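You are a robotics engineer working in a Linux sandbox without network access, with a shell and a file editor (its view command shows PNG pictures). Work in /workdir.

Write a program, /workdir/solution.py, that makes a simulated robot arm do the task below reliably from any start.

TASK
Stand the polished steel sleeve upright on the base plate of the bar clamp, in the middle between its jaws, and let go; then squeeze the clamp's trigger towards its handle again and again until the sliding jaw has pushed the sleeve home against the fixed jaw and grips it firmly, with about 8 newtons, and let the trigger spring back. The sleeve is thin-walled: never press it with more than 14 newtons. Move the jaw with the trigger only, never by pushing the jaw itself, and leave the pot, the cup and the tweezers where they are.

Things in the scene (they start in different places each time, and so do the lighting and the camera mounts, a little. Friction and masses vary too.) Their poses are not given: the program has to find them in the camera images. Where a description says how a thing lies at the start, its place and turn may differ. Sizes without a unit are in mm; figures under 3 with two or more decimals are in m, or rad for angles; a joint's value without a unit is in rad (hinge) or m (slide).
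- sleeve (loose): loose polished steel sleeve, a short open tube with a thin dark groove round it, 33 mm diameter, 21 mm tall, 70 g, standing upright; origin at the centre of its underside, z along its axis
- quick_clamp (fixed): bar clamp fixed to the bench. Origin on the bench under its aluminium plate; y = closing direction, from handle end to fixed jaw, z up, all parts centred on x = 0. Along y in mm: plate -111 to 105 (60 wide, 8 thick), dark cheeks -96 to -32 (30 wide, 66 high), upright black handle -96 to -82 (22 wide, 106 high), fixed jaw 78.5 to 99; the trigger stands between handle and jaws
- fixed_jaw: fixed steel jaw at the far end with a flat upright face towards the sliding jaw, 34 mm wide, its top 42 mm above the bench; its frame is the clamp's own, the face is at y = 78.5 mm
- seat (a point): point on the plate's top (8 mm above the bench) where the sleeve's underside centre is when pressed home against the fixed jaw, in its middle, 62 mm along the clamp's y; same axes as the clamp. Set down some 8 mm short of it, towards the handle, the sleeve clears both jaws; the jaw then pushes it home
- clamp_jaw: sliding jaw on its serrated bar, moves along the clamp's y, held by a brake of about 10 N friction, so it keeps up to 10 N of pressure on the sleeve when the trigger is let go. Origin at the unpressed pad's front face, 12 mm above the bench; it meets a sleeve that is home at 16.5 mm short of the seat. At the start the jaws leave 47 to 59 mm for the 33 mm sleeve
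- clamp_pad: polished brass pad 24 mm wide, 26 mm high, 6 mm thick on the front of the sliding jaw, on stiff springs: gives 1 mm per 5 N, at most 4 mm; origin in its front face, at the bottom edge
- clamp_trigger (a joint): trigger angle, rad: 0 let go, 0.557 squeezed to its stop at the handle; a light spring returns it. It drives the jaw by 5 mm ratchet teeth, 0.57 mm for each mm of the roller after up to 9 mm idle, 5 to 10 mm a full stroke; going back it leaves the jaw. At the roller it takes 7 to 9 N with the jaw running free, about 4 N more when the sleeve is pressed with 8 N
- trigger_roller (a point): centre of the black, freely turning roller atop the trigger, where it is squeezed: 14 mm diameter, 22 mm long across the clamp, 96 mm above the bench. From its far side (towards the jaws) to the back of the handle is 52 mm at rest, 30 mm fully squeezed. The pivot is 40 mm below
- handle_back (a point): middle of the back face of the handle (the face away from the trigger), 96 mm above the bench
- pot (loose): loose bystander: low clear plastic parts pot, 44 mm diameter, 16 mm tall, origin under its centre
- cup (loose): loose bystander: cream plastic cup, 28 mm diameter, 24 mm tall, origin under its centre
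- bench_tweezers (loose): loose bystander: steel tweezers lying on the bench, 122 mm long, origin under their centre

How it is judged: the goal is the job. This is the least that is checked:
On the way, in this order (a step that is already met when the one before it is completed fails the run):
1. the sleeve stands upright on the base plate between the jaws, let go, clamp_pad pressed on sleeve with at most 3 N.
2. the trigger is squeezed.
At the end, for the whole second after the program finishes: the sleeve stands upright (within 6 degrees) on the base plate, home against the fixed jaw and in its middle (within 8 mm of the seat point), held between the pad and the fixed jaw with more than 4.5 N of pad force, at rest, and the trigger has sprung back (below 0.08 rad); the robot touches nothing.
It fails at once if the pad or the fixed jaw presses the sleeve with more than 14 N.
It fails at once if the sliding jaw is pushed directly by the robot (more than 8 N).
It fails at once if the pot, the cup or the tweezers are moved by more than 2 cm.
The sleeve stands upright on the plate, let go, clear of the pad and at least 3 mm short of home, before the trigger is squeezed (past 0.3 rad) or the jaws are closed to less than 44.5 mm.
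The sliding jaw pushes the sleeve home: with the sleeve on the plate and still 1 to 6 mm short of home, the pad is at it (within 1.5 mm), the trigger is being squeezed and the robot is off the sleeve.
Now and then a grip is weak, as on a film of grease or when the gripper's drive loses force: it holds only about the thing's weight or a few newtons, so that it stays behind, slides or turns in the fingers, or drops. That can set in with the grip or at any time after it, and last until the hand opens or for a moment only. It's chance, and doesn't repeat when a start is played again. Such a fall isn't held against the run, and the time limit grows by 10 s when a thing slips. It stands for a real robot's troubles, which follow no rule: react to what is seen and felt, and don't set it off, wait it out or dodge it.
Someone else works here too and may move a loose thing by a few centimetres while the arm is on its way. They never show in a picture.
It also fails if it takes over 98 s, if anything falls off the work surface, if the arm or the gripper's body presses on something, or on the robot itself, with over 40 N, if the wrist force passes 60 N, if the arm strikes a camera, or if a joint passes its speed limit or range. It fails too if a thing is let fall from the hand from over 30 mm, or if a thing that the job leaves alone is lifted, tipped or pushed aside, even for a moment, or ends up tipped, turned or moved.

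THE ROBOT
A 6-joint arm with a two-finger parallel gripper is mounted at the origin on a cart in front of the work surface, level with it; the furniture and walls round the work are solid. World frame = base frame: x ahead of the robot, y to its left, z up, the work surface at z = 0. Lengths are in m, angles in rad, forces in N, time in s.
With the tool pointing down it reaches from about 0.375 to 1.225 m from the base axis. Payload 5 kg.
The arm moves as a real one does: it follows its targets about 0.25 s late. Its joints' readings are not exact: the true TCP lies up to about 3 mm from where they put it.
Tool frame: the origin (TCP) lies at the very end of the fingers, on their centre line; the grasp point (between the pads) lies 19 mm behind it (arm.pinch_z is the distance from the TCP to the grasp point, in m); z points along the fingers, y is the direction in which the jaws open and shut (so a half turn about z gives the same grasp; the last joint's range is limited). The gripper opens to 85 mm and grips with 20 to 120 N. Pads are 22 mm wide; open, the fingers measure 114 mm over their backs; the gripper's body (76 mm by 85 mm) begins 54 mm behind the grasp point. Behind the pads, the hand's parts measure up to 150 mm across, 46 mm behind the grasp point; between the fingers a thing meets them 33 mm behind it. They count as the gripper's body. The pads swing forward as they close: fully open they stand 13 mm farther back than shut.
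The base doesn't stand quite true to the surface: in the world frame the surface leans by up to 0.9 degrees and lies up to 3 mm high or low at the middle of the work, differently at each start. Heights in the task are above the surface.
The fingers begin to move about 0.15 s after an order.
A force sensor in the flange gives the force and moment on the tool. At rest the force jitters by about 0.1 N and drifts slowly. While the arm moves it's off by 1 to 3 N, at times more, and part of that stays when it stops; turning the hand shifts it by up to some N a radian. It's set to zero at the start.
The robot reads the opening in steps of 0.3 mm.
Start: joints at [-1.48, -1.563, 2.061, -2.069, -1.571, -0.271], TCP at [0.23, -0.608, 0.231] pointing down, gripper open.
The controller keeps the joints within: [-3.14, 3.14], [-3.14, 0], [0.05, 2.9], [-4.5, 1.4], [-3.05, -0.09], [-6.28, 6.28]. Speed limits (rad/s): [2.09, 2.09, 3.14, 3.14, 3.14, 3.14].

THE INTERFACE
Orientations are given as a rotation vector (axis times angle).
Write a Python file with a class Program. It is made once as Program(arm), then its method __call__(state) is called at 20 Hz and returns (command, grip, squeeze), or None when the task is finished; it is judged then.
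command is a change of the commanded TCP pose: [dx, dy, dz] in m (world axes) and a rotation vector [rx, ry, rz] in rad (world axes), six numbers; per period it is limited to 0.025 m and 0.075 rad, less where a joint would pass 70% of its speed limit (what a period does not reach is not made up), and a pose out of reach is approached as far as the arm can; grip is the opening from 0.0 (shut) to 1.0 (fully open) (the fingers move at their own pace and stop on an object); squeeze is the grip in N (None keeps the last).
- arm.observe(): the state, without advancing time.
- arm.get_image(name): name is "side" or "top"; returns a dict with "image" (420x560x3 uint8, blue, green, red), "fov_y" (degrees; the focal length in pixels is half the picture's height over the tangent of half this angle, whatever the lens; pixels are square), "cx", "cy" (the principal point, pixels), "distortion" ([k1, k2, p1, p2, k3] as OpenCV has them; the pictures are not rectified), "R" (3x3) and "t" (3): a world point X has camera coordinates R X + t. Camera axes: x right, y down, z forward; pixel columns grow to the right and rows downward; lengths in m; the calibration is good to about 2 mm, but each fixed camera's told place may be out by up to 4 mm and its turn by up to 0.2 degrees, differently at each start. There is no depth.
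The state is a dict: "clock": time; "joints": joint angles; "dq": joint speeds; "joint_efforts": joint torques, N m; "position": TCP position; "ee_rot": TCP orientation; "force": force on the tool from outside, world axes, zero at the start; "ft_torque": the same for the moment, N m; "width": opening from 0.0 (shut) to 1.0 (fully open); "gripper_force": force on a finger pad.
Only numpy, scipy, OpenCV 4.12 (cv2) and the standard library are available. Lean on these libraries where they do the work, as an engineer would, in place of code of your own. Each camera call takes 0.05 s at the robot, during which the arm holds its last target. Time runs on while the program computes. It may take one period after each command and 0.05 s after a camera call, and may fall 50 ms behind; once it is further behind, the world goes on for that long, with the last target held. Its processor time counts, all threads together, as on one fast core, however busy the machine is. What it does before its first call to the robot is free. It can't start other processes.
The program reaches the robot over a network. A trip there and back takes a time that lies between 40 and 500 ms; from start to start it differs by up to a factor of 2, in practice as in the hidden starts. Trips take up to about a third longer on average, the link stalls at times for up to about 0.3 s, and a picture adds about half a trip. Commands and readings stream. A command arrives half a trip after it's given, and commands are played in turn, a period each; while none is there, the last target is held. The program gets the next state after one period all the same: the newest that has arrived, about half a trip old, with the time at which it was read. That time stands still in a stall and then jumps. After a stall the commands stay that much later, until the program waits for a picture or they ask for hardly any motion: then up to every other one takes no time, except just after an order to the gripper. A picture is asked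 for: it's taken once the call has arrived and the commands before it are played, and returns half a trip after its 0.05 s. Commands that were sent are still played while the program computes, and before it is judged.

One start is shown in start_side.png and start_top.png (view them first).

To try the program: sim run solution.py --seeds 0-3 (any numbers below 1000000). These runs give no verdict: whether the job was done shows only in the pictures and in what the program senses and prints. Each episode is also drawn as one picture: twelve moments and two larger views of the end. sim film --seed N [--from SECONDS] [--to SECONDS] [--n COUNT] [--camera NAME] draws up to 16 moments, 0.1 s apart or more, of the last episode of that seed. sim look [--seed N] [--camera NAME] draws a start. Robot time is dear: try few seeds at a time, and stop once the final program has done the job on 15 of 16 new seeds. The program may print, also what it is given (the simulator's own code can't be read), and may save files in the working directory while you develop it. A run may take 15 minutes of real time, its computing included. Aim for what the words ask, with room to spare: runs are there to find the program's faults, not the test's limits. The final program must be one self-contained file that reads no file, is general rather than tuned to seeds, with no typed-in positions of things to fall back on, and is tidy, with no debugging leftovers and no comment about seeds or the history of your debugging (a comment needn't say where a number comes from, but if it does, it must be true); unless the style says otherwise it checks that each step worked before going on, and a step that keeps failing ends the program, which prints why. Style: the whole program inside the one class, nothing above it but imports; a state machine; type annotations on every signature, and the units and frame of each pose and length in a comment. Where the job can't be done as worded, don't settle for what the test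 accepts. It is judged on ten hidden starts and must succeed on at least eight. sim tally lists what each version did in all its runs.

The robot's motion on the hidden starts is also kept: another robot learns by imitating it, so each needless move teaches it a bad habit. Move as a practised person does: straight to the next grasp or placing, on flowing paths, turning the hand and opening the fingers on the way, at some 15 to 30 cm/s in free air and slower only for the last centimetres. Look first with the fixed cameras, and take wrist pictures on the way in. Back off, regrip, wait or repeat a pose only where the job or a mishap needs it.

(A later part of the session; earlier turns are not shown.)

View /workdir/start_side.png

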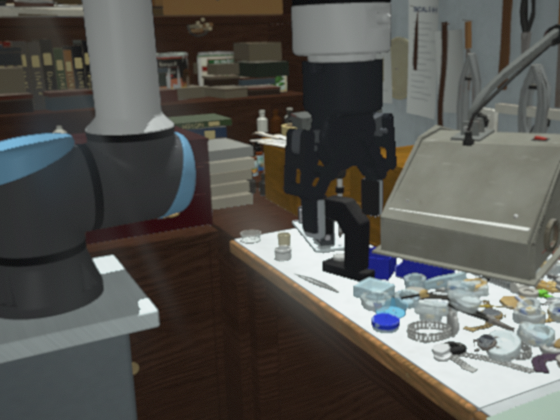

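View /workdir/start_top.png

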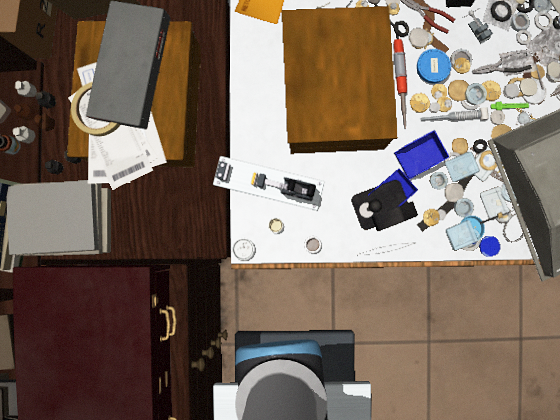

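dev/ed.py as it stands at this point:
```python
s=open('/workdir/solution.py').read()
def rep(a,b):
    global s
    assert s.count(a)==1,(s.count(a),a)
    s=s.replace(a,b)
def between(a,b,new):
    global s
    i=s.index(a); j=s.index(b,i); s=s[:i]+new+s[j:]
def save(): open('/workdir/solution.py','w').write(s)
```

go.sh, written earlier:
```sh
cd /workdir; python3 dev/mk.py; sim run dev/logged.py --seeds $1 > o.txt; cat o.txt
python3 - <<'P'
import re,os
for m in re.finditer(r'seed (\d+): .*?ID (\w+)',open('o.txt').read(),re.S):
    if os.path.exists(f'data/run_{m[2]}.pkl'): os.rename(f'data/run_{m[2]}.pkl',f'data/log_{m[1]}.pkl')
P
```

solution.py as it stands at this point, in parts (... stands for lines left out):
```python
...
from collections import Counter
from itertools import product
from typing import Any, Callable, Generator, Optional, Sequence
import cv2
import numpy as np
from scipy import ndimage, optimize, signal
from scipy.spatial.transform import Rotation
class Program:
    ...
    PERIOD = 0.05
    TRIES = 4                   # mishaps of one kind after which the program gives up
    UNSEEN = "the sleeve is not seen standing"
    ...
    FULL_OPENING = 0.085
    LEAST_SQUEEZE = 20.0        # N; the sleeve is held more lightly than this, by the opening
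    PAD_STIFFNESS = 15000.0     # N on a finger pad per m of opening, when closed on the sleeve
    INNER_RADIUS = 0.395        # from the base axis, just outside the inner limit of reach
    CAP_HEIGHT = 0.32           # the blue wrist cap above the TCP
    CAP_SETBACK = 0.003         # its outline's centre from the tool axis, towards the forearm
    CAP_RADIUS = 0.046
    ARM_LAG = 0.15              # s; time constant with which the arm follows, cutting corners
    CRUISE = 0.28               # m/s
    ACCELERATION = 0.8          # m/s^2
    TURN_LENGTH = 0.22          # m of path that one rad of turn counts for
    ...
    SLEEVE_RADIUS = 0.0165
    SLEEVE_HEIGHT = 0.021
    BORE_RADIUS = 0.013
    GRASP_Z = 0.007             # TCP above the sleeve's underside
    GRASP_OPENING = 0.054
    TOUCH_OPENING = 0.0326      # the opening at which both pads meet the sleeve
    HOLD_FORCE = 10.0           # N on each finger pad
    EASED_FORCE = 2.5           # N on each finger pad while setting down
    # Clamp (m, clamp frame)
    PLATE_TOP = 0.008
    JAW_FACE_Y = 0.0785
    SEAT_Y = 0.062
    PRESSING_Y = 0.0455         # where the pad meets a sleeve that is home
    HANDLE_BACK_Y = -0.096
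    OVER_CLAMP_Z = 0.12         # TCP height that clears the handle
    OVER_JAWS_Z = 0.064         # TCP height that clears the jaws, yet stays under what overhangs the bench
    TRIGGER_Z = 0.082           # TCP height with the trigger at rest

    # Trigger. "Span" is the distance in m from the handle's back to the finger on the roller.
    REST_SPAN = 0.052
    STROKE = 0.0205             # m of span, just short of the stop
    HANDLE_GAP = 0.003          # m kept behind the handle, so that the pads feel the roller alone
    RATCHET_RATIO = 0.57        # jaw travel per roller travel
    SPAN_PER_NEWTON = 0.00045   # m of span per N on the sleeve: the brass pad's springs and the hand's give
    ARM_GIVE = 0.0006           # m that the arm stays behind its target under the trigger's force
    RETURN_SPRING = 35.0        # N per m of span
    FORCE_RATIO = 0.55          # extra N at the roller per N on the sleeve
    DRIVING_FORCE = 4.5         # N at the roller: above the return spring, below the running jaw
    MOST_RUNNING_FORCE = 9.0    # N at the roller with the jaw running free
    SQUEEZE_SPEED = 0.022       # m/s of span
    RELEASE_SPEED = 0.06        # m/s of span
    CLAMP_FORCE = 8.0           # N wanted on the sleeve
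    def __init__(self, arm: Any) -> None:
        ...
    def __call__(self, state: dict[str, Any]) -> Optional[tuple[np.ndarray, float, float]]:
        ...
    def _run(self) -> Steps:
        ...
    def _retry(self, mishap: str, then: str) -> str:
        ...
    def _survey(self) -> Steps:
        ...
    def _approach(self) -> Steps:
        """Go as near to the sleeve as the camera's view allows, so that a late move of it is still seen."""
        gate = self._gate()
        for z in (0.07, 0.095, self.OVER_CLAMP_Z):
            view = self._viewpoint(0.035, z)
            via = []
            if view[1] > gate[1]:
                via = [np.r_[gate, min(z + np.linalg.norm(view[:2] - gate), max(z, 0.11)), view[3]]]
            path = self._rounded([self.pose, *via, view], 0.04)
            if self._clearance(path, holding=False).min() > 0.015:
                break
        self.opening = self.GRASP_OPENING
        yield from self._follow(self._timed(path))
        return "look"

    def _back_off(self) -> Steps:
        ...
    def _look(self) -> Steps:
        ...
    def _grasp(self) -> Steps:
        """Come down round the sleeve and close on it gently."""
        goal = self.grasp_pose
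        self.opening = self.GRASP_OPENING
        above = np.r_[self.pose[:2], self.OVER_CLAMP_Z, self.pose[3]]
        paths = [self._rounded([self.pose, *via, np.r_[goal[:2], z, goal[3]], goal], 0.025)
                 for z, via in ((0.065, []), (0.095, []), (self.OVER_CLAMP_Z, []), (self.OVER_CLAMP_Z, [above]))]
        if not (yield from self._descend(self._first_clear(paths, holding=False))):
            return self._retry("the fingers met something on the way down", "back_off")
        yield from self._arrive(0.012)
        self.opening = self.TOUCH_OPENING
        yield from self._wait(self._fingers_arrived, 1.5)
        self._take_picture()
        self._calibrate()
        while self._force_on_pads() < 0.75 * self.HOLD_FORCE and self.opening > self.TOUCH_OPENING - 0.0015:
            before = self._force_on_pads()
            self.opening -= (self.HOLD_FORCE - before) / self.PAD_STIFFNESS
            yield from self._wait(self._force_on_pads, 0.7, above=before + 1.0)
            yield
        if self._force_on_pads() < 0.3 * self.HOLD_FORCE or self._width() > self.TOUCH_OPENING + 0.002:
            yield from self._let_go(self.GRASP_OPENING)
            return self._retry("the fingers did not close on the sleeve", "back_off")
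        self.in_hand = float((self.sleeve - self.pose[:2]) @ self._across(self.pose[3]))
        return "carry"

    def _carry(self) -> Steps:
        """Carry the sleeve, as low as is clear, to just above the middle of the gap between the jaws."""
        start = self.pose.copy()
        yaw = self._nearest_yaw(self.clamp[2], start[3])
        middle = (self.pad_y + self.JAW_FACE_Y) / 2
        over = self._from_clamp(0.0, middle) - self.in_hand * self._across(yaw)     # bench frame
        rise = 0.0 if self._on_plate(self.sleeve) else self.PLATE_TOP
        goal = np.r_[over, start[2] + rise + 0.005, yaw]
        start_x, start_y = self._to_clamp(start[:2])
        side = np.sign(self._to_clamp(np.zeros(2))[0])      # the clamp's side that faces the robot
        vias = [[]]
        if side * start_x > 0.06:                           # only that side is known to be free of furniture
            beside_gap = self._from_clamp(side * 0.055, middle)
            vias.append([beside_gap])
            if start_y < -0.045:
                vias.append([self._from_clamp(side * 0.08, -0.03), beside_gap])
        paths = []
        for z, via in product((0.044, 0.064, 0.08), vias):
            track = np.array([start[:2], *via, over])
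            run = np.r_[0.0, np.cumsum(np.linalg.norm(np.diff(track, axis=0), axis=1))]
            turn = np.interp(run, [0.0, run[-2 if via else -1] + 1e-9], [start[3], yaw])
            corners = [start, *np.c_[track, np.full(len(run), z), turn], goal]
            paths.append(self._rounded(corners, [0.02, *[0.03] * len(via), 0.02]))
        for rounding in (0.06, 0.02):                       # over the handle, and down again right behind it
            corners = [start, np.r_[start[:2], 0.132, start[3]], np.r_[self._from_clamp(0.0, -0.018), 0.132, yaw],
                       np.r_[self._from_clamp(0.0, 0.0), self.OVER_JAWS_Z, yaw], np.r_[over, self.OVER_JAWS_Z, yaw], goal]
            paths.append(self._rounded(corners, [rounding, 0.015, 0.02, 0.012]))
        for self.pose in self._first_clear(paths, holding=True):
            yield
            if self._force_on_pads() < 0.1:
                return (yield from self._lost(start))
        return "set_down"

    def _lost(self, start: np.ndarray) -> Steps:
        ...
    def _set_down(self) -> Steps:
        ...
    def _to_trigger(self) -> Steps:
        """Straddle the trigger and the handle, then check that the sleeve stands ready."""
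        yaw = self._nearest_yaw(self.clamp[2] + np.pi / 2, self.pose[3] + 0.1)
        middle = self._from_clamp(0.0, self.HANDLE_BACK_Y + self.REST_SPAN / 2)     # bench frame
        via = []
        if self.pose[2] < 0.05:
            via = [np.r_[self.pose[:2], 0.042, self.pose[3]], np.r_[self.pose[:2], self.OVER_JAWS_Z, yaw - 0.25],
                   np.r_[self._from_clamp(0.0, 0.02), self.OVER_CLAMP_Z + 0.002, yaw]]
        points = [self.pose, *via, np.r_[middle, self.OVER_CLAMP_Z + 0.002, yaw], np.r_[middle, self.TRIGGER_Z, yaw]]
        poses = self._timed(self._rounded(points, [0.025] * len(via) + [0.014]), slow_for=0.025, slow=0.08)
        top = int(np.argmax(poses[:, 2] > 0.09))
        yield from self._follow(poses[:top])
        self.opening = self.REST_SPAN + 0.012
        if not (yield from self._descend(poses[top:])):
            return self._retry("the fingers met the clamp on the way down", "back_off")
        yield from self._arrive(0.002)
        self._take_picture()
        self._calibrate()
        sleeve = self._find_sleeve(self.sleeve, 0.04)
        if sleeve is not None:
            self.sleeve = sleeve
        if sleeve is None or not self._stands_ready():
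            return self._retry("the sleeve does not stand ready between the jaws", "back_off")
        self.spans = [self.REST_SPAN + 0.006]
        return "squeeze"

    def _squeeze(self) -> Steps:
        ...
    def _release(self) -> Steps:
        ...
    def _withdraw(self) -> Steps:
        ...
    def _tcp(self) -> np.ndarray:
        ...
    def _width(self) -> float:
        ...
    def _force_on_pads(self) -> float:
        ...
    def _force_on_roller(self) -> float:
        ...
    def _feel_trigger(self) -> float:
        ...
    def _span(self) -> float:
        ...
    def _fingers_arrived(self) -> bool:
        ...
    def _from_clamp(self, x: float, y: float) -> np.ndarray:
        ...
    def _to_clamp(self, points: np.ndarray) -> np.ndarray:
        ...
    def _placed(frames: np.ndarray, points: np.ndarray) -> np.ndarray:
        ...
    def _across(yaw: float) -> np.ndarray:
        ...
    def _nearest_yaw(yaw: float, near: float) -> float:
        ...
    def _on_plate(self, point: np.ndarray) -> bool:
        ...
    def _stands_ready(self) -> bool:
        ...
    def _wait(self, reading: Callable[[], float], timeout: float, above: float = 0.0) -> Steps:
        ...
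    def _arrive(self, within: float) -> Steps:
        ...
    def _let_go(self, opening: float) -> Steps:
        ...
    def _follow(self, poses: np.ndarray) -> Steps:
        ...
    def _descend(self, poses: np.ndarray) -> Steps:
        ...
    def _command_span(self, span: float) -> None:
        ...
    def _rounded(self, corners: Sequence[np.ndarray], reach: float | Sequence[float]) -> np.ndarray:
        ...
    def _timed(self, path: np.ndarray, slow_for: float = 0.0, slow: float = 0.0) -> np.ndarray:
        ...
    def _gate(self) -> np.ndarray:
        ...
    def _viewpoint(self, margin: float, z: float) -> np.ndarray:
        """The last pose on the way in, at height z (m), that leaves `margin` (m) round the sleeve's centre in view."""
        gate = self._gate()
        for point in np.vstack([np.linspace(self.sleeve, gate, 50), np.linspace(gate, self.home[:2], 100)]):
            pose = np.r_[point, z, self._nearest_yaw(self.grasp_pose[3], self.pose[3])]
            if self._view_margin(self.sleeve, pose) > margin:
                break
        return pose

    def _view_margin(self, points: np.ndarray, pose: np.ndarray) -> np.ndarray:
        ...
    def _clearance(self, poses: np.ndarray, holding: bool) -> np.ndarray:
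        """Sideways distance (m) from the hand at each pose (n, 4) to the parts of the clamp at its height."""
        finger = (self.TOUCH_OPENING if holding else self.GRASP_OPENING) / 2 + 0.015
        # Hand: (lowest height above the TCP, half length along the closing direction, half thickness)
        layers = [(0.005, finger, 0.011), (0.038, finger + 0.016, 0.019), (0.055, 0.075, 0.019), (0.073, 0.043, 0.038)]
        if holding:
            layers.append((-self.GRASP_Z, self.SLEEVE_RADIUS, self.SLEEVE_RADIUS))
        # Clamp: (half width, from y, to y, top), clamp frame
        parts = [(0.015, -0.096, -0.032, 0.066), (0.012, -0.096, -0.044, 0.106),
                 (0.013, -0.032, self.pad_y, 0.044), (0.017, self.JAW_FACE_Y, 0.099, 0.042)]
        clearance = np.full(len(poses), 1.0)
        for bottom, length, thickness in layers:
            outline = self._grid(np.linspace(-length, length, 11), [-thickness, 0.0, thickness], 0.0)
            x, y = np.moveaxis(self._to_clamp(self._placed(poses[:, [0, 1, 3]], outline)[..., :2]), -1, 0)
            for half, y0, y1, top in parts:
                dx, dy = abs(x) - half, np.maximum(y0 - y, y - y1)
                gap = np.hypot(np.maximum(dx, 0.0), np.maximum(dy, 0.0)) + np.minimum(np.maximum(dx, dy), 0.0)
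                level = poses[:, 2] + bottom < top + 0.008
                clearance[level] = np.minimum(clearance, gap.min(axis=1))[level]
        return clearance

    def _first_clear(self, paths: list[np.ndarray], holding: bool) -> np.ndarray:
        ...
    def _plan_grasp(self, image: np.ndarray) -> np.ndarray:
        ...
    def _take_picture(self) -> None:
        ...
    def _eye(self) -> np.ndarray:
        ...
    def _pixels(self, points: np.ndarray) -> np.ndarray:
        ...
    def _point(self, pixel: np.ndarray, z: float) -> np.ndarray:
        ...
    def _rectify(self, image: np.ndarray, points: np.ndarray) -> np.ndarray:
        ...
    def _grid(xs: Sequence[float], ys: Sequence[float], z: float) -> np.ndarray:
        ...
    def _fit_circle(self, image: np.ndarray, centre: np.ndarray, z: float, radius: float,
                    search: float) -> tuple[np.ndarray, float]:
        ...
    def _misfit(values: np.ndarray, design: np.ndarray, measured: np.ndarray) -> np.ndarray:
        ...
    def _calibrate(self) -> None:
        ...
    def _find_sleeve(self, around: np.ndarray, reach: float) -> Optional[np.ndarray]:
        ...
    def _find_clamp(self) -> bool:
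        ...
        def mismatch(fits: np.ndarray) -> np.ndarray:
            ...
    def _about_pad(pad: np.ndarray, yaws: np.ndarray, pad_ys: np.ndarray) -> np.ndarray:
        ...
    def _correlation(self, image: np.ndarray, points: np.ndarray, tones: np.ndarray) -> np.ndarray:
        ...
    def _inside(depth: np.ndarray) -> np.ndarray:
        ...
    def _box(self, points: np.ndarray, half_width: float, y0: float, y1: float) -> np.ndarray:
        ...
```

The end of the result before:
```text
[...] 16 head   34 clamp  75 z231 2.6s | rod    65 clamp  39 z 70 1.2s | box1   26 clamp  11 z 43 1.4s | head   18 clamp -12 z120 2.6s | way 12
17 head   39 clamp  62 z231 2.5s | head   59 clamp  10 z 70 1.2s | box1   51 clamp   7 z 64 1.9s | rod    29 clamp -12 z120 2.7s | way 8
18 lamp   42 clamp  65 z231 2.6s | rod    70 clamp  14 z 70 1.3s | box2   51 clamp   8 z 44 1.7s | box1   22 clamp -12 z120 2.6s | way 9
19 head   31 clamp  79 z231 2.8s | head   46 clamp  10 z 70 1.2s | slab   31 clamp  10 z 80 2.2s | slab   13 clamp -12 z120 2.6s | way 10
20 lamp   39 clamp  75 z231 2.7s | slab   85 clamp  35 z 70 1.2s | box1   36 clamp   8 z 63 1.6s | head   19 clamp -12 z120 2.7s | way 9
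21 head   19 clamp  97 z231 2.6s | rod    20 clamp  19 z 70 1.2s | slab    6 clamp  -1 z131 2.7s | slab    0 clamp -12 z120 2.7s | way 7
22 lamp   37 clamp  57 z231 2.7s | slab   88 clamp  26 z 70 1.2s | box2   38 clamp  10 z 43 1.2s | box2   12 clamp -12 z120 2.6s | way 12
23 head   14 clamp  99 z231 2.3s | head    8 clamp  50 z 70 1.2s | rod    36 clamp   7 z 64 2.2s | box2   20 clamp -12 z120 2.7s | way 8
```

```bash
cd /workdir/dev; python3 - <<'E'
from ed import *
between("        for rounding in (0.06, 0.02):","        for self.pose in self._first_clear(paths, holding=True)",'''        past_trigger = self._from_clamp(0.0, 0.0)
        for rounding in (0.06, 0.02):                       # over the handle, and down again right after it
            corners = [start, np.r_[start[:2], 0.132, start[3]], np.r_[past_trigger, 0.132, yaw],
                       np.r_[past_trigger, self.OVER_JAWS_Z, yaw], np.r_[over, self.OVER_JAWS_Z, yaw], goal]
            paths.append(self._rounded(corners, [rounding, 0.015, 0.012, 0.008]))
''')
rep("OVER_JAWS_Z = 0.064","OVER_JAWS_Z = 0.058")
rep("self.pad_y, 0.044)","self.pad_y, 0.040)")
between("            via = [np.r_[self.pose[:2], 0.042","        points = [self.pose, *via",'''            via = [np.r_[self.pose[:2], 0.046, self.pose[3]],
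                   np.r_[self._from_clamp(0.0, 0.028), self.OVER_JAWS_Z + 0.008, yaw - 0.2],
                   np.r_[self._from_clamp(0.0, 0.018), self.OVER_CLAMP_Z + 0.002, yaw]]
''')
between("        above = np.r_[self.pose[:2], self.OVER_CLAMP_Z, self.pose[3]]\n        paths = [self._rounded([self.pose, *via, np.r_[goal","        if not (yield from self._descend(self._first_clear",'''        gate = self._gate()
        way_in = [np.r_[gate, self.pose[2:]]] if self.pose[1] < gate[1] < goal[1] else []
        above = [np.r_[self.pose[:2], self.OVER_CLAMP_Z, self.pose[3]]]
        paths = [self._rounded([self.pose, *via, np.r_[goal[:2], z, goal[3]], goal], 0.025)
                 for z, via in ((0.065, way_in), (0.095, way_in), (self.OVER_CLAMP_Z, []), (self.OVER_CLAMP_Z, above))]
''')
save()
E
python3 furn.py
```

```text
 0 lamp   42 clamp  73 z231 2.6s | rod    61 clamp  10 z 70 1.3s | box2   34 clamp   9 z 64 2.1s | box1   21 clamp -12 z120 2.7s | way 10
 1 lamp   37 clamp  45 z231 2.8s | chest  89 clamp  45 z 70 1.2s | slab   40 clamp   8 z 43 1.3s | box2   37 clamp -12 z120 2.7s | way 9
 2 head   21 clamp  93 z231 2.8s | head   29 clamp  16 z 70 1.2s | box1   31 clamp   9 z 80 2.1s | box1   39 clamp -12 z120 2.7s | way 11
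 3 lamp   41 clamp  63 z231 2.5s | head   62 clamp  12 z 70 1.2s | box2   40 clamp   8 z 64 2.1s | box1   28 clamp -12 z120 2.7s | way 8
 4 lamp   41 clamp  49 z231 2.6s | rod    64 clamp  13 z 70 1.2s | box1   40 clamp   7 z 64 2.1s | rod    30 clamp -12 z120 2.7s | way 7
 5 head   16 clamp  99 z231 2.2s | head    9 clamp  57 z 70 1.2s | rod    25 clamp  11 z 64 2.2s | box2   32 clamp -12 z120 2.7s | way 11
 6 head   35 clamp  57 z231 2.7s | rod    88 clamp  23 z 70 1.2s | box2   45 clamp   8 z 63 1.6s | box1   30 clamp -12 z120 2.7s | way 9
 7 rod    27 clamp  93 z231 2.7s | box1   16 clamp  14 z 70 1.2s | slab    6 clamp   2 z132 2.8s | slab    5 clamp -12 z120 2.7s | way 8
 8 head   17 clamp  91 z231 2.7s | head   22 clamp  10 z 70 1.2s | box1   27 clamp   9 z 80 2.0s | box1   24 clamp -12 z120 2.7s | way 11
 9 head   36 clamp  55 z231 2.8s | slab   74 clamp  10 z 70 1.2s | box2   37 clamp  10 z 43 1.2s | box1   19 clamp -12 z120 2.7s | way 11
10 head   36 clamp  79 z231 2.6s | rod    71 clamp  40 z 70 1.2s | box1   40 clamp   9 z 63 1.6s | rod    22 clamp -12 z120 2.7s | way 10
11 lamp   39 clamp  36 z231 2.6s | head   81 clamp  12 z 70 1.2s | slab   30 clamp   6 z 64 2.0s | box2   30 clamp -12 z120 2.7s | way 7
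12 head   31 clamp  44 z231 2.6s | rod    49 clamp  13 z 70 1.2s | box1   32 clamp   6 z 64 1.8s | rod    21 clamp -12 z120 2.7s | way 7
13 lamp   37 clamp  35 z231 2.7s | slab   89 clamp  31 z 70 1.2s | slab   32 clamp   7 z 63 1.6s | box2   34 clamp -12 z120 2.7s | way 7
14 head   23 clamp  99 z231 2.5s | rod    28 clamp  40 z 70 1.2s | slab   32 clamp   3 z132 2.9s | slab   28 clamp -12 z120 2.7s | way 10
15 lamp   41 clamp  73 z231 2.7s | slab   68 clamp  62 z 70 1.3s | box1   30 clamp   9 z 44 1.6s | rod    18 clamp -12 z120 2.7s | way 10
16 head   34 clamp  75 z231 2.6s | rod    65 clamp  39 z 70 1.2s | box1   26 clamp  11 z 43 1.4s | head   18 clamp -12 z120 2.7s | way 11
17 head   39 clamp  62 z231 2.5s | head   59 clamp  10 z 70 1.2s | box1   51 clamp   8 z 64 1.9s | rod    29 clamp -12 z120 2.7s | way 8
18 lamp   42 clamp  65 z231 2.6s | rod    70 clamp  14 z 70 1.3s | box2   51 clamp   8 z 44 1.7s | box1   22 clamp -12 z120 2.7s | way 10
19 head   31 clamp  79 z231 2.8s | head   46 clamp  10 z 70 1.2s | slab   31 clamp   9 z 80 2.0s | slab   28 clamp -12 z120 2.7s | way 11
20 lamp   39 clamp  75 z231 2.7s | slab   85 clamp  35 z 70 1.2s | box1   36 clamp   8 z 63 1.6s | head   19 clamp -12 z120 2.7s | way 9
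21 head   19 clamp  97 z231 2.6s | rod    20 clamp  19 z 70 1.2s | slab    6 clamp   0 z132 2.8s | slab    2 clamp -12 z120 2.7s | way 7
22 lamp   37 clamp  57 z231 2.7s | slab   88 clamp  26 z 70 1.2s | box2   38 clamp  10 z 43 1.2s | box2   26 clamp -12 z120 2.7s | way 11
23 head   14 clamp  99 z231 2.3s | head   11 clamp  50 z 70 1.2s | rod    36 clamp   7 z 64 2.2s | box1   34 clamp -12 z120 2.7s | way 8
```

```bash
cd /workdir; cat -n solution.py | sed -n 1,420p
```

```bash
cd /workdir; cat -n solution.py | sed -n 420,900p
```

```bash
cd /workdir/dev; cat go.sh mk.py furn.py ed.py; ls; sim tally
```

```text
     1	"""Stand the sleeve between the jaws of the bar clamp and pump the trigger until it is held with 8 N."""
     2	from collections import Counter
     3	from itertools import product
     4	from typing import Any, Callable, Generator, Optional, Sequence
     5	
     6	import cv2
     7	import numpy as np
     8	from scipy import ndimage, optimize, signal
     9	from scipy.spatial.transform import Rotation
    10	
    11	
    12	class Program:
    13	    """A state machine. Each state is a generator: it yields once a period and returns the next state.
    14	
    15	    Lengths are in m, angles in rad, forces in N and times in s, unless a comment says otherwise.
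    16	    Frames:
    17	      world  the robot's base frame, in which the arm reports and is commanded;
    18	      bench  the world frame as the top camera sees it: world + shift, a few mm, measured on the wrist cap;
    19	      clamp  origin under the plate, y from the handle to the fixed jaw, z up.
    20	    A pose is (x, y, z, yaw) of the TCP in the bench frame, with the hand pointing down; yaw is the
    21	    direction in which the fingers close.
    22	    """
    23	
    24	    Steps = Generator[None, None, Any]
    25	
    26	    PERIOD = 0.05
    27	    TRIES = 4                   # mishaps of one kind after which the program gives up
    28	    UNSEEN = "the sleeve is not seen standing"
    29	
    30	    # Arm and hand (lengths in m)
    31	    FULL_OPENING = 0.085
    32	    LEAST_SQUEEZE = 20.0        # N; the sleeve is held more lightly than this, by the opening
    33	    PAD_STIFFNESS = 15000.0     # N on a finger pad per m of opening, when closed on the sleeve
    34	    INNER_RADIUS = 0.395        # from the base axis, just outside the inner limit of reach
    35	    CAP_HEIGHT = 0.32           # the blue wrist cap above the TCP
    36	    CAP_SETBACK = 0.003         # its outline's centre from the tool axis, towards the forearm
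    37	    CAP_RADIUS = 0.046
    38	    ARM_LAG = 0.15              # s; time constant with which the arm follows, cutting corners
    39	    CRUISE = 0.28               # m/s
    40	    ACCELERATION = 0.8          # m/s^2
    41	    TURN_LENGTH = 0.22          # m of path that one rad of turn counts for
    42	
    43	    # Sleeve (m; heights above the bench)
    44	    SLEEVE_RADIUS = 0.0165
    45	    SLEEVE_HEIGHT = 0.021
    46	    BORE_RADIUS = 0.013
    47	    GRASP_Z = 0.007             # TCP above the sleeve's underside
    48	    GRASP_OPENING = 0.054
    49	    TOUCH_OPENING = 0.0326      # the opening at which both pads meet the sleeve
    50	    HOLD_FORCE = 10.0           # N on each finger pad
    51	    EASED_FORCE = 2.5           # N on each finger pad while setting down
    52	
    53	    # Clamp (m, clamp frame)
    54	    PLATE_TOP = 0.008
    55	    JAW_FACE_Y = 0.0785
    56	    SEAT_Y = 0.062
    57	    PRESSING_Y = 0.0455         # where the pad meets a sleeve that is home
    58	    HANDLE_BACK_Y = -0.096
    59	    OVER_CLAMP_Z = 0.12         # TCP height that clears the handle
    60	    OVER_JAWS_Z = 0.058         # TCP height that clears the jaws, yet stays under what overhangs the bench
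    61	    TRIGGER_Z = 0.082           # TCP height with the trigger at rest
    62	
    63	    # Trigger. "Span" is the distance in m from the handle's back to the finger on the roller.
    64	    REST_SPAN = 0.052
    65	    STROKE = 0.0205             # m of span, just short of the stop
    66	    HANDLE_GAP = 0.003          # m kept behind the handle, so that the pads feel the roller alone
    67	    RATCHET_RATIO = 0.57        # jaw travel per roller travel
    68	    SPAN_PER_NEWTON = 0.00045   # m of span per N on the sleeve: the brass pad's springs and the hand's give
    69	    ARM_GIVE = 0.0006           # m that the arm stays behind its target under the trigger's force
    70	    RETURN_SPRING = 35.0        # N per m of span
    71	    FORCE_RATIO = 0.55          # extra N at the roller per N on the sleeve
    72	    DRIVING_FORCE = 4.5         # N at the roller: above the return spring, below the running jaw
    73	    MOST_RUNNING_FORCE = 9.0    # N at the roller with the jaw running free
    74	    SQUEEZE_SPEED = 0.022       # m/s of span
    75	    RELEASE_SPEED = 0.06        # m/s of span
    76	    CLAMP_FORCE = 8.0           # N wanted on the sleeve
    77	
    78	    def __init__(self, arm: Any) -> None:
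    79	        self.arm = arm
    80	        self.states: dict[str, Callable[[], Program.Steps]] = {
    81	            "survey": self._survey, "approach": self._approach, "back_off": self._back_off, "look": self._look,
    82	            "grasp": self._grasp, "carry": self._carry, "set_down": self._set_down, "to_trigger": self._to_trigger,
    83	            "squeeze": self._squeeze, "release": self._release, "withdraw": self._withdraw}
    84	        self.machine = self._run()
    85	        self.mishaps: Counter[str] = Counter()
    86	        self.state: dict[str, Any] = {}
    87	        self.camera: dict[str, Any] = {}
    88	        self.bare_image = np.zeros(0)       # top picture without the arm in it
    89	        self.shift = np.zeros(4)            # bench minus world, as a pose difference
    90	        self.pose = np.zeros(4)             # commanded pose, bench frame
    91	        self.sent = np.zeros(4)             # commanded pose as last sent, world frame
    92	        self.home = np.zeros(4)             # pose at the start, bench frame
    93	        self.opening = self.FULL_OPENING    # commanded opening, m
    94	        self.clamp = np.zeros(3)            # (x, y, yaw) of the clamp frame in the bench frame
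    95	        self.pad_y = 0.0                    # front of the brass pad, m, clamp frame
    96	        self.sleeve = np.zeros(2)           # where the sleeve was last known, m, bench frame
    97	        self.grasp_pose = np.zeros(4)       # bench frame
    98	        self.in_hand = 0.0                  # the held sleeve's offset across the pads, m
    99	        self.spans: list[float] = []        # spans last commanded, m
   100	        self.least_span = 0.0               # least span measured in this stroke, m
   101	        self.felt_at = 0.0                  # time of the last trigger reading used
   102	        self.running_forces: list[float] = []   # N at the roller with the jaw running free
   103	        self.touch_span: Optional[float] = None  # span at which the finger meets the resting roller, m
   104	        self.pressure = 0.0                 # N on the sleeve, as felt through the trigger
   105	
   106	    def __call__(self, state: dict[str, Any]) -> Optional[tuple[np.ndarray, float, float]]:
   107	        self.state = state
   108	        try:
   109	            next(self.machine)
   110	        except StopIteration:
   111	            return None
   112	        target = self.pose - self.shift     # world frame
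   113	        step, self.sent = target - self.sent, target
   114	        return np.r_[step[:3], 0.0, 0.0, step[3]], self.opening / self.FULL_OPENING, self.LEAST_SQUEEZE
   115	
   116	    # ------------------------------------------------------------------ states
   117	
   118	    def _run(self) -> Steps:
   119	        name = "survey"
   120	        while name != "end":
   121	            name = yield from self.states[name]()
   122	
   123	    def _retry(self, mishap: str, then: str) -> str:
   124	        """Count a mishap; the next state is `then`, or the end if it keeps happening."""
   125	        self.mishaps[mishap] += 1
   126	        if self.mishaps[mishap] >= self.TRIES:
   127	            print(f"Giving up: {mishap} ({self.TRIES} times).")
   128	            return "end"
   129	        print(f"{self.state['clock']:.1f} s: {mishap}; trying again.")
   130	        return then
   131	
   132	    def _survey(self) -> Steps:
   133	        """Find the clamp and the sleeve before the arm hides them."""
   134	        closing = Rotation.from_rotvec(self.state["ee_rot"]).as_matrix()[:, 1]
   135	        self.home = np.r_[self.state["position"], np.arctan2(closing[1], closing[0])]
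   136	        self.pose, self.sent = self.home.copy(), self.home.copy()
   137	        self._take_picture()
   138	        self.bare_image = self.camera["image"]
   139	        sleeve = self._find_sleeve(self.clamp[:2], 0.28) if self._find_clamp() else None
   140	        if sleeve is None:
   141	            yield
   142	            return self._retry("the clamp or the sleeve is not in the picture", "survey")
   143	        self.sleeve = sleeve
   144	        self.grasp_pose = self._plan_grasp(self.bare_image)
   145	        return "approach"
   146	
   147	    def _approach(self) -> Steps:
   148	        """Go as near to the sleeve as the camera's view allows, so that a late move of it is still seen."""
   149	        gate = self._gate()
   150	        for z in (0.07, 0.095, self.OVER_CLAMP_Z):
   151	            view = self._viewpoint(0.035, z)
   152	            via = []
   153	            if view[1] > gate[1]:
   154	                via = [np.r_[gate, min(z + np.linalg.norm(view[:2] - gate), max(z, 0.11)), view[3]]]
   155	            path = self._rounded([self.pose, *via, view], 0.04)
   156	            if self._clearance(path, holding=False).min() > 0.015:
   157	                break
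   158	        self.opening = self.GRASP_OPENING
   159	        yield from self._follow(self._timed(path))
   160	        return "look"
   161	
   162	    def _back_off(self) -> Steps:
   163	        """After a mishap, rise and give the camera a wider view of where the sleeve should be."""
   164	        view = self._viewpoint(0.07 + 0.04 * max(0, self.mishaps[self.UNSEEN] - 1), self.OVER_CLAMP_Z + 0.005)
   165	        above = np.r_[self.pose[:2], view[2], self.pose[3]]
   166	        paths = [self._rounded([self.pose, above, view], reach) for reach in (0.04, 0.008)]
   167	        yield from self._follow(self._first_clear(paths, holding=False))
   168	        return "look"
   169	
   170	    def _look(self) -> Steps:
   171	        """See where the sleeve is now, and plan the grasp."""
   172	        yield from self._arrive(0.004)
   173	        self._take_picture()
   174	        self._calibrate()
   175	        sleeve = self._find_sleeve(self.sleeve, 0.08)
   176	        if sleeve is None:
   177	            sleeve = self._find_sleeve(self.clamp[:2], 0.28)
   178	        if sleeve is None:
   179	            return self._retry(self.UNSEEN, "back_off")
   180	        self.sleeve = sleeve
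   181	        if self._stands_ready():
   182	            return "to_trigger"
   183	        self.grasp_pose = self._plan_grasp(self.camera["image"])
   184	        return "grasp"
   185	
   186	    def _grasp(self) -> Steps:
   187	        """Come down round the sleeve and close on it gently."""
   188	        goal = self.grasp_pose
   189	        self.opening = self.GRASP_OPENING
   190	        gate = self._gate()
   191	        way_in = [np.r_[gate, self.pose[2:]]] if self.pose[1] < gate[1] < goal[1] else []
   192	        above = [np.r_[self.pose[:2], self.OVER_CLAMP_Z, self.pose[3]]]
   193	        paths = [self._rounded([self.pose, *via, np.r_[goal[:2], z, goal[3]], goal], 0.025)
   194	                 for z, via in ((0.065, way_in), (0.095, way_in), (self.OVER_CLAMP_Z, []), (self.OVER_CLAMP_Z, above))]
   195	        if not (yield from self._descend(self._first_clear(paths, holding=False))):
   196	            return self._retry("the fingers met something on the way down", "back_off")
   197	        yield from self._arrive(0.012)
   198	        self.opening = self.TOUCH_OPENING
   199	        yield from self._wait(self._fingers_arrived, 1.5)
   200	        self._take_picture()
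   201	        self._calibrate()
   202	        while self._force_on_pads() < 0.75 * self.HOLD_FORCE and self.opening > self.TOUCH_OPENING - 0.0015:
   203	            before = self._force_on_pads()
   204	            self.opening -= (self.HOLD_FORCE - before) / self.PAD_STIFFNESS
   205	            yield from self._wait(self._force_on_pads, 0.7, above=before + 1.0)
   206	            yield
   207	        if self._force_on_pads() < 0.3 * self.HOLD_FORCE or self._width() > self.TOUCH_OPENING + 0.002:
   208	            yield from self._let_go(self.GRASP_OPENING)
   209	            return self._retry("the fingers did not close on the sleeve", "back_off")
   210	        self.in_hand = float((self.sleeve - self.pose[:2]) @ self._across(self.pose[3]))
   211	        return "carry"
   212	
   213	    def _carry(self) -> Steps:
   214	        """Carry the sleeve, as low as is clear, to just above the middle of the gap between the jaws."""
   215	        start = self.pose.copy()
   216	        yaw = self._nearest_yaw(self.clamp[2], start[3])
   217	        middle = (self.pad_y + self.JAW_FACE_Y) / 2
   218	        over = self._from_clamp(0.0, middle) - self.in_hand * self._across(yaw)     # bench frame
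   219	        rise = 0.0 if self._on_plate(self.sleeve) else self.PLATE_TOP
   220	        goal = np.r_[over, start[2] + rise + 0.005, yaw]
   221	        start_x, start_y = self._to_clamp(start[:2])
   222	        side = np.sign(self._to_clamp(np.zeros(2))[0])      # the clamp's side that faces the robot
   223	        vias = [[]]
   224	        if side * start_x > 0.06:                           # only that side is known to be free of furniture
   225	            beside_gap = self._from_clamp(side * 0.055, middle)
   226	            vias.append([beside_gap])
   227	            if start_y < -0.045:
   228	                vias.append([self._from_clamp(side * 0.08, -0.03), beside_gap])
   229	        paths = []
   230	        for z, via in product((0.044, 0.064, 0.08), vias):
   231	            track = np.array([start[:2], *via, over])
   232	            run = np.r_[0.0, np.cumsum(np.linalg.norm(np.diff(track, axis=0), axis=1))]
   233	            turn = np.interp(run, [0.0, run[-2 if via else -1] + 1e-9], [start[3], yaw])
   234	            corners = [start, *np.c_[track, np.full(len(run), z), turn], goal]
   235	            paths.append(self._rounded(corners, [0.02, *[0.03] * len(via), 0.02]))
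   236	        past_trigger = self._from_clamp(0.0, 0.0)
   237	        for rounding in (0.06, 0.02):                       # over the handle, and down again right after it
   238	            corners = [start, np.r_[start[:2], 0.132, start[3]], np.r_[past_trigger, 0.132, yaw],
   239	                       np.r_[past_trigger, self.OVER_JAWS_Z, yaw], np.r_[over, self.OVER_JAWS_Z, yaw], goal]
   240	            paths.append(self._rounded(corners, [rounding, 0.015, 0.012, 0.008]))
   241	        for self.pose in self._first_clear(paths, holding=True):
   242	            yield
   243	            if self._force_on_pads() < 0.1:
   244	                return (yield from self._lost(start))
   245	        return "set_down"
   246	
   247	    def _lost(self, start: np.ndarray) -> Steps:
   248	        """The sleeve has left the fingers since the grasp at pose `start`: stop and choose how to get it back."""
   249	        where = self._tcp()
   250	        self.sleeve = where[:2] + self.in_hand * self._across(self.pose[3])
   251	        self.opening = self.GRASP_OPENING
   252	        stayed_behind = where[2] - start[2] < 0.02 and np.linalg.norm(where[:2] - start[:2]) < 0.004
   253	        if stayed_behind:
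   254	            self.grasp_pose = start
   255	            yield from self._wait(self._fingers_arrived, 1.5)
   256	        return self._retry("the sleeve slipped from the fingers", "grasp" if stayed_behind else "back_off")
   257	
   258	    def _set_down(self) -> Steps:
   259	        """Lower until the plate takes the sleeve, and open. The grip is eased first, so that the sleeve
   260	        slides in the fingers rather than being pressed onto the plate."""
   261	        lowest = self.PLATE_TOP + self.GRASP_Z - 0.003      # TCP height, m, bench frame
   262	        eased = np.interp(self.EASED_FORCE, [0.0, self._force_on_pads()], [self.TOUCH_OPENING, self.opening])
   263	        recent = [self.state["force"][2]]
   264	        deadline = self.state["clock"] + 4.0
   265	        while self._tcp()[2] > lowest + 0.0005 and self.state["clock"] < deadline and self._force_on_pads() > 0.1:
   266	            if self._tcp()[2] < self.pose[2] + 0.006:
   267	                self.opening = eased
   268	                if self.state["force"][2] > np.median(recent[-8:]) + 1.8:
   269	                    self.pose[2] = max(self.pose[2], self._tcp()[2])
   270	                    break
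   271	            recent.append(self.state["force"][2])
   272	            self.pose[2] = max(self.pose[2] - 0.01 * self.PERIOD, min(self.pose[2], self._tcp()[2] - 0.004), lowest)
   273	            yield
   274	        self.sleeve = self.pose[:2] + self.in_hand * self._across(self.pose[3])
   275	        if not (yield from self._let_go(0.048)):
   276	            print("Giving up: the fingers do not open.")
   277	            return "end"
   278	        return "to_trigger"
   279	
   280	    def _to_trigger(self) -> Steps:
   281	        """Straddle the trigger and the handle, then check that the sleeve stands ready."""
   282	        yaw = self._nearest_yaw(self.clamp[2] + np.pi / 2, self.pose[3] + 0.1)
   283	        middle = self._from_clamp(0.0, self.HANDLE_BACK_Y + self.REST_SPAN / 2)     # bench frame
   284	        via = []
   285	        if self.pose[2] < 0.05:
   286	            via = [np.r_[self.pose[:2], 0.046, self.pose[3]],
   287	                   np.r_[self._from_clamp(0.0, 0.028), self.OVER_JAWS_Z + 0.008, yaw - 0.2],
   288	                   np.r_[self._from_clamp(0.0, 0.018), self.OVER_CLAMP_Z + 0.002, yaw]]
   289	        points = [self.pose, *via, np.r_[middle, self.OVER_CLAMP_Z + 0.002, yaw], np.r_[middle, self.TRIGGER_Z, yaw]]
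   290	        poses = self._timed(self._rounded(points, [0.025] * len(via) + [0.014]), slow_for=0.025, slow=0.08)
   291	        top = int(np.argmax(poses[:, 2] > 0.09))
   292	        yield from self._follow(poses[:top])
   293	        self.opening = self.REST_SPAN + 0.012
   294	        if not (yield from self._descend(poses[top:])):
   295	            return self._retry("the fingers met the clamp on the way down", "back_off")
   296	        yield from self._arrive(0.002)
   297	        self._take_picture()
   298	        self._calibrate()
   299	        sleeve = self._find_sleeve(self.sleeve, 0.04)
   300	        if sleeve is not None:
   301	            self.sleeve = sleeve
   302	        if sleeve is None or not self._stands_ready():
   303	            return self._retry("the sleeve does not stand ready between the jaws", "back_off")
   304	        self.spans = [self.REST_SPAN + 0.006]
   305	        return "squeeze"
   306	
   307	    def _squeeze(self) -> Steps:
   308	        """One stroke of the trigger, cut short when the sleeve is pressed hard enough.
   309	
   310	        Readings come late, so the command never leads the last reading by more than the travel that
   311	        would bring the sleeve to just over the wanted force.
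   312	        """
   313	        self.least_span, pad_before = self._span(), self.pad_y
   314	        moved_to, moved_at = self.least_span, self.state["clock"]
   315	        while self.state["clock"] < moved_at + 1.5:
   316	            pressure = self._feel_trigger()
   317	            end = (self.touch_span or self.REST_SPAN) - self.STROKE     # span, m
   318	            if self.pressure > self.CLAMP_FORCE - 0.5 or (self.least_span < end + 0.0015 and self.running_forces):
   319	                break
   320	            if self.least_span < moved_to - 0.0003:
   321	                moved_to, moved_at = self.least_span, self.state["clock"]
   322	            lead = max(0.0, self.PRESSING_Y - 0.002 - self.pad_y) / self.RATCHET_RATIO + self.ARM_GIVE     # m
   323	            lead += (self.CLAMP_FORCE + 0.5 - pressure) * self.SPAN_PER_NEWTON
   324	            if self._force_on_roller() < self.DRIVING_FORCE:
   325	                lead += 0.001                               # the linkage gives this much before the jaw moves
   326	            step = 0.5 * (self.spans[-1] - max(end, self.least_span - lead))
   327	            self._command_span(self.spans[-1] - np.clip(step, 0.0, self.SQUEEZE_SPEED * self.PERIOD))
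   328	            yield
   329	        if self.pad_y > self.PRESSING_Y + 0.01:
   330	            print("Giving up: the jaw has passed the seat without pressing the sleeve.")
   331	            return "end"
   332	        if self.pad_y < pad_before + 0.001 and self.pressure < self.CLAMP_FORCE - 1.0:
   333	            return self._retry("the trigger does not move the jaw", "release")
   334	        return "release"
   335	
   336	    def _release(self) -> Steps:
   337	        """Let the trigger spring back; squeeze again unless the sleeve is pressed."""
   338	        clear = (self.touch_span or self.REST_SPAN) + 0.003     # span, m
   339	        deadline = self.state["clock"] + 3.0
   340	        while self._span() < clear - 0.002:
   341	            if self.state["clock"] > deadline:
   342	                return self._retry("the finger does not leave the trigger", "release")
   343	            self._command_span(min(clear, self.spans[-1] + self.RELEASE_SPEED * self.PERIOD))
   344	            yield
   345	            self._feel_trigger()
   346	        return "withdraw" if self.pressure >= self.CLAMP_FORCE - 1.0 else "squeeze"
   347	
   348	    def _withdraw(self) -> Steps:
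   349	        """Check the result in the picture and lift the hand off the clamp."""
   350	        self.opening = self.REST_SPAN + 0.012
   351	        self.pose[:2] = self._from_clamp(0.0, self.HANDLE_BACK_Y + self.REST_SPAN / 2)
   352	        yield
   353	        self._take_picture()
   354	        sleeve = self._find_sleeve(self._from_clamp(0.0, self.SEAT_Y), 0.03)
   355	        short = np.inf if sleeve is None else self.SEAT_Y - self._to_clamp(sleeve)[1]
   356	        if 0.002 < short < 0.02:
   357	            self.pad_y = min(self.pad_y, self.PRESSING_Y - short)
   358	            self.pressure = 0.0
   359	            self.spans = [self.REST_SPAN + 0.006]
   360	            yield from self._arrive(0.002)
   361	            return self._retry("the sleeve is not home yet", "squeeze")
   362	        yield from self._follow(self._timed(np.linspace(self.pose, self.pose + [0, 0, 0.045, 0], 90)))
   363	        yield from self._arrive(0.002)
   364	        if sleeve is None:
   365	            print("Stopped: the sleeve is not seen at its seat.")
   366	        else:
   367	            print(f"The sleeve is at its seat, pressed with about {self.pressure:.1f} N.")
   368	        return "end"
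   369	
   370	    # ------------------------------------------------------------------ readings and frames
   371	
   372	    def _tcp(self) -> np.ndarray:
   373	        """Measured TCP position, m, bench frame."""
   374	        return self.state["position"] + self.shift[:3]
   375	
   376	    def _width(self) -> float:
   377	        """Measured opening, m."""
   378	        return self.state["width"] * self.FULL_OPENING
   379	
   380	    def _force_on_pads(self) -> float:
   381	        return self.state["gripper_force"]
   382	
   383	    def _force_on_roller(self) -> float:
   384	        """The pads' reading is the mean of both, and only one of them is on the trigger."""
   385	        return 2.0 * self._force_on_pads()
   386	
   387	    def _feel_trigger(self) -> float:
   388	        """Follow the jaw's travel and the pressure on the sleeve; returns the pressure as it reads now.
   389	
   390	        The force at the roller ripples at speed, so only the slow moments count as measurements.
   391	        """
   392	        force, span = self._force_on_roller(), self._span()
   393	        advance, self.least_span = self.least_span - span, min(self.least_span, span)
   394	        slow = self.state["clock"] > self.felt_at and -0.0001 < advance < 0.0003
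   395	        self.felt_at = self.state["clock"]
   396	        if self.touch_span is None and force > 0.1:
   397	            self.touch_span = float(np.clip(span + 0.0005, self.REST_SPAN - 0.003, self.REST_SPAN + 0.003))
   398	        if force < self.DRIVING_FORCE:
   399	            return self.pressure
   400	        self.pad_y += self.RATCHET_RATIO * max(advance, 0.0)
   401	        force -= self.RETURN_SPRING * (self.REST_SPAN - span)
   402	        if self.pad_y < self.PRESSING_Y - 0.002 or not self.running_forces:
   403	            if slow:
   404	                self.running_forces.append(force)
   405	            return self.pressure
   406	        pressure = (force - min(np.median(self.running_forces), self.MOST_RUNNING_FORCE)) / self.FORCE_RATIO
   407	        if slow:
   408	            self.pressure = max(self.pressure, pressure)
   409	        return max(self.pressure, pressure)
   410	
   411	    def _span(self) -> float:
   412	        """Measured span, m."""
   413	        return self._to_clamp(self._tcp()[:2])[1] - self.HANDLE_BACK_Y + self._width() / 2
   414	
   415	    def _fingers_arrived(self) -> bool:
   416	        return abs(self._width() - self.opening) < 0.0005
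   417	
   418	    def _from_clamp(self, x: float, y: float) -> np.ndarray:
   419	        """A point of the clamp frame in the bench frame, m."""
   420	        return self._placed(self.clamp, np.array([[x, y, 0.0]]))[0, :2]
```

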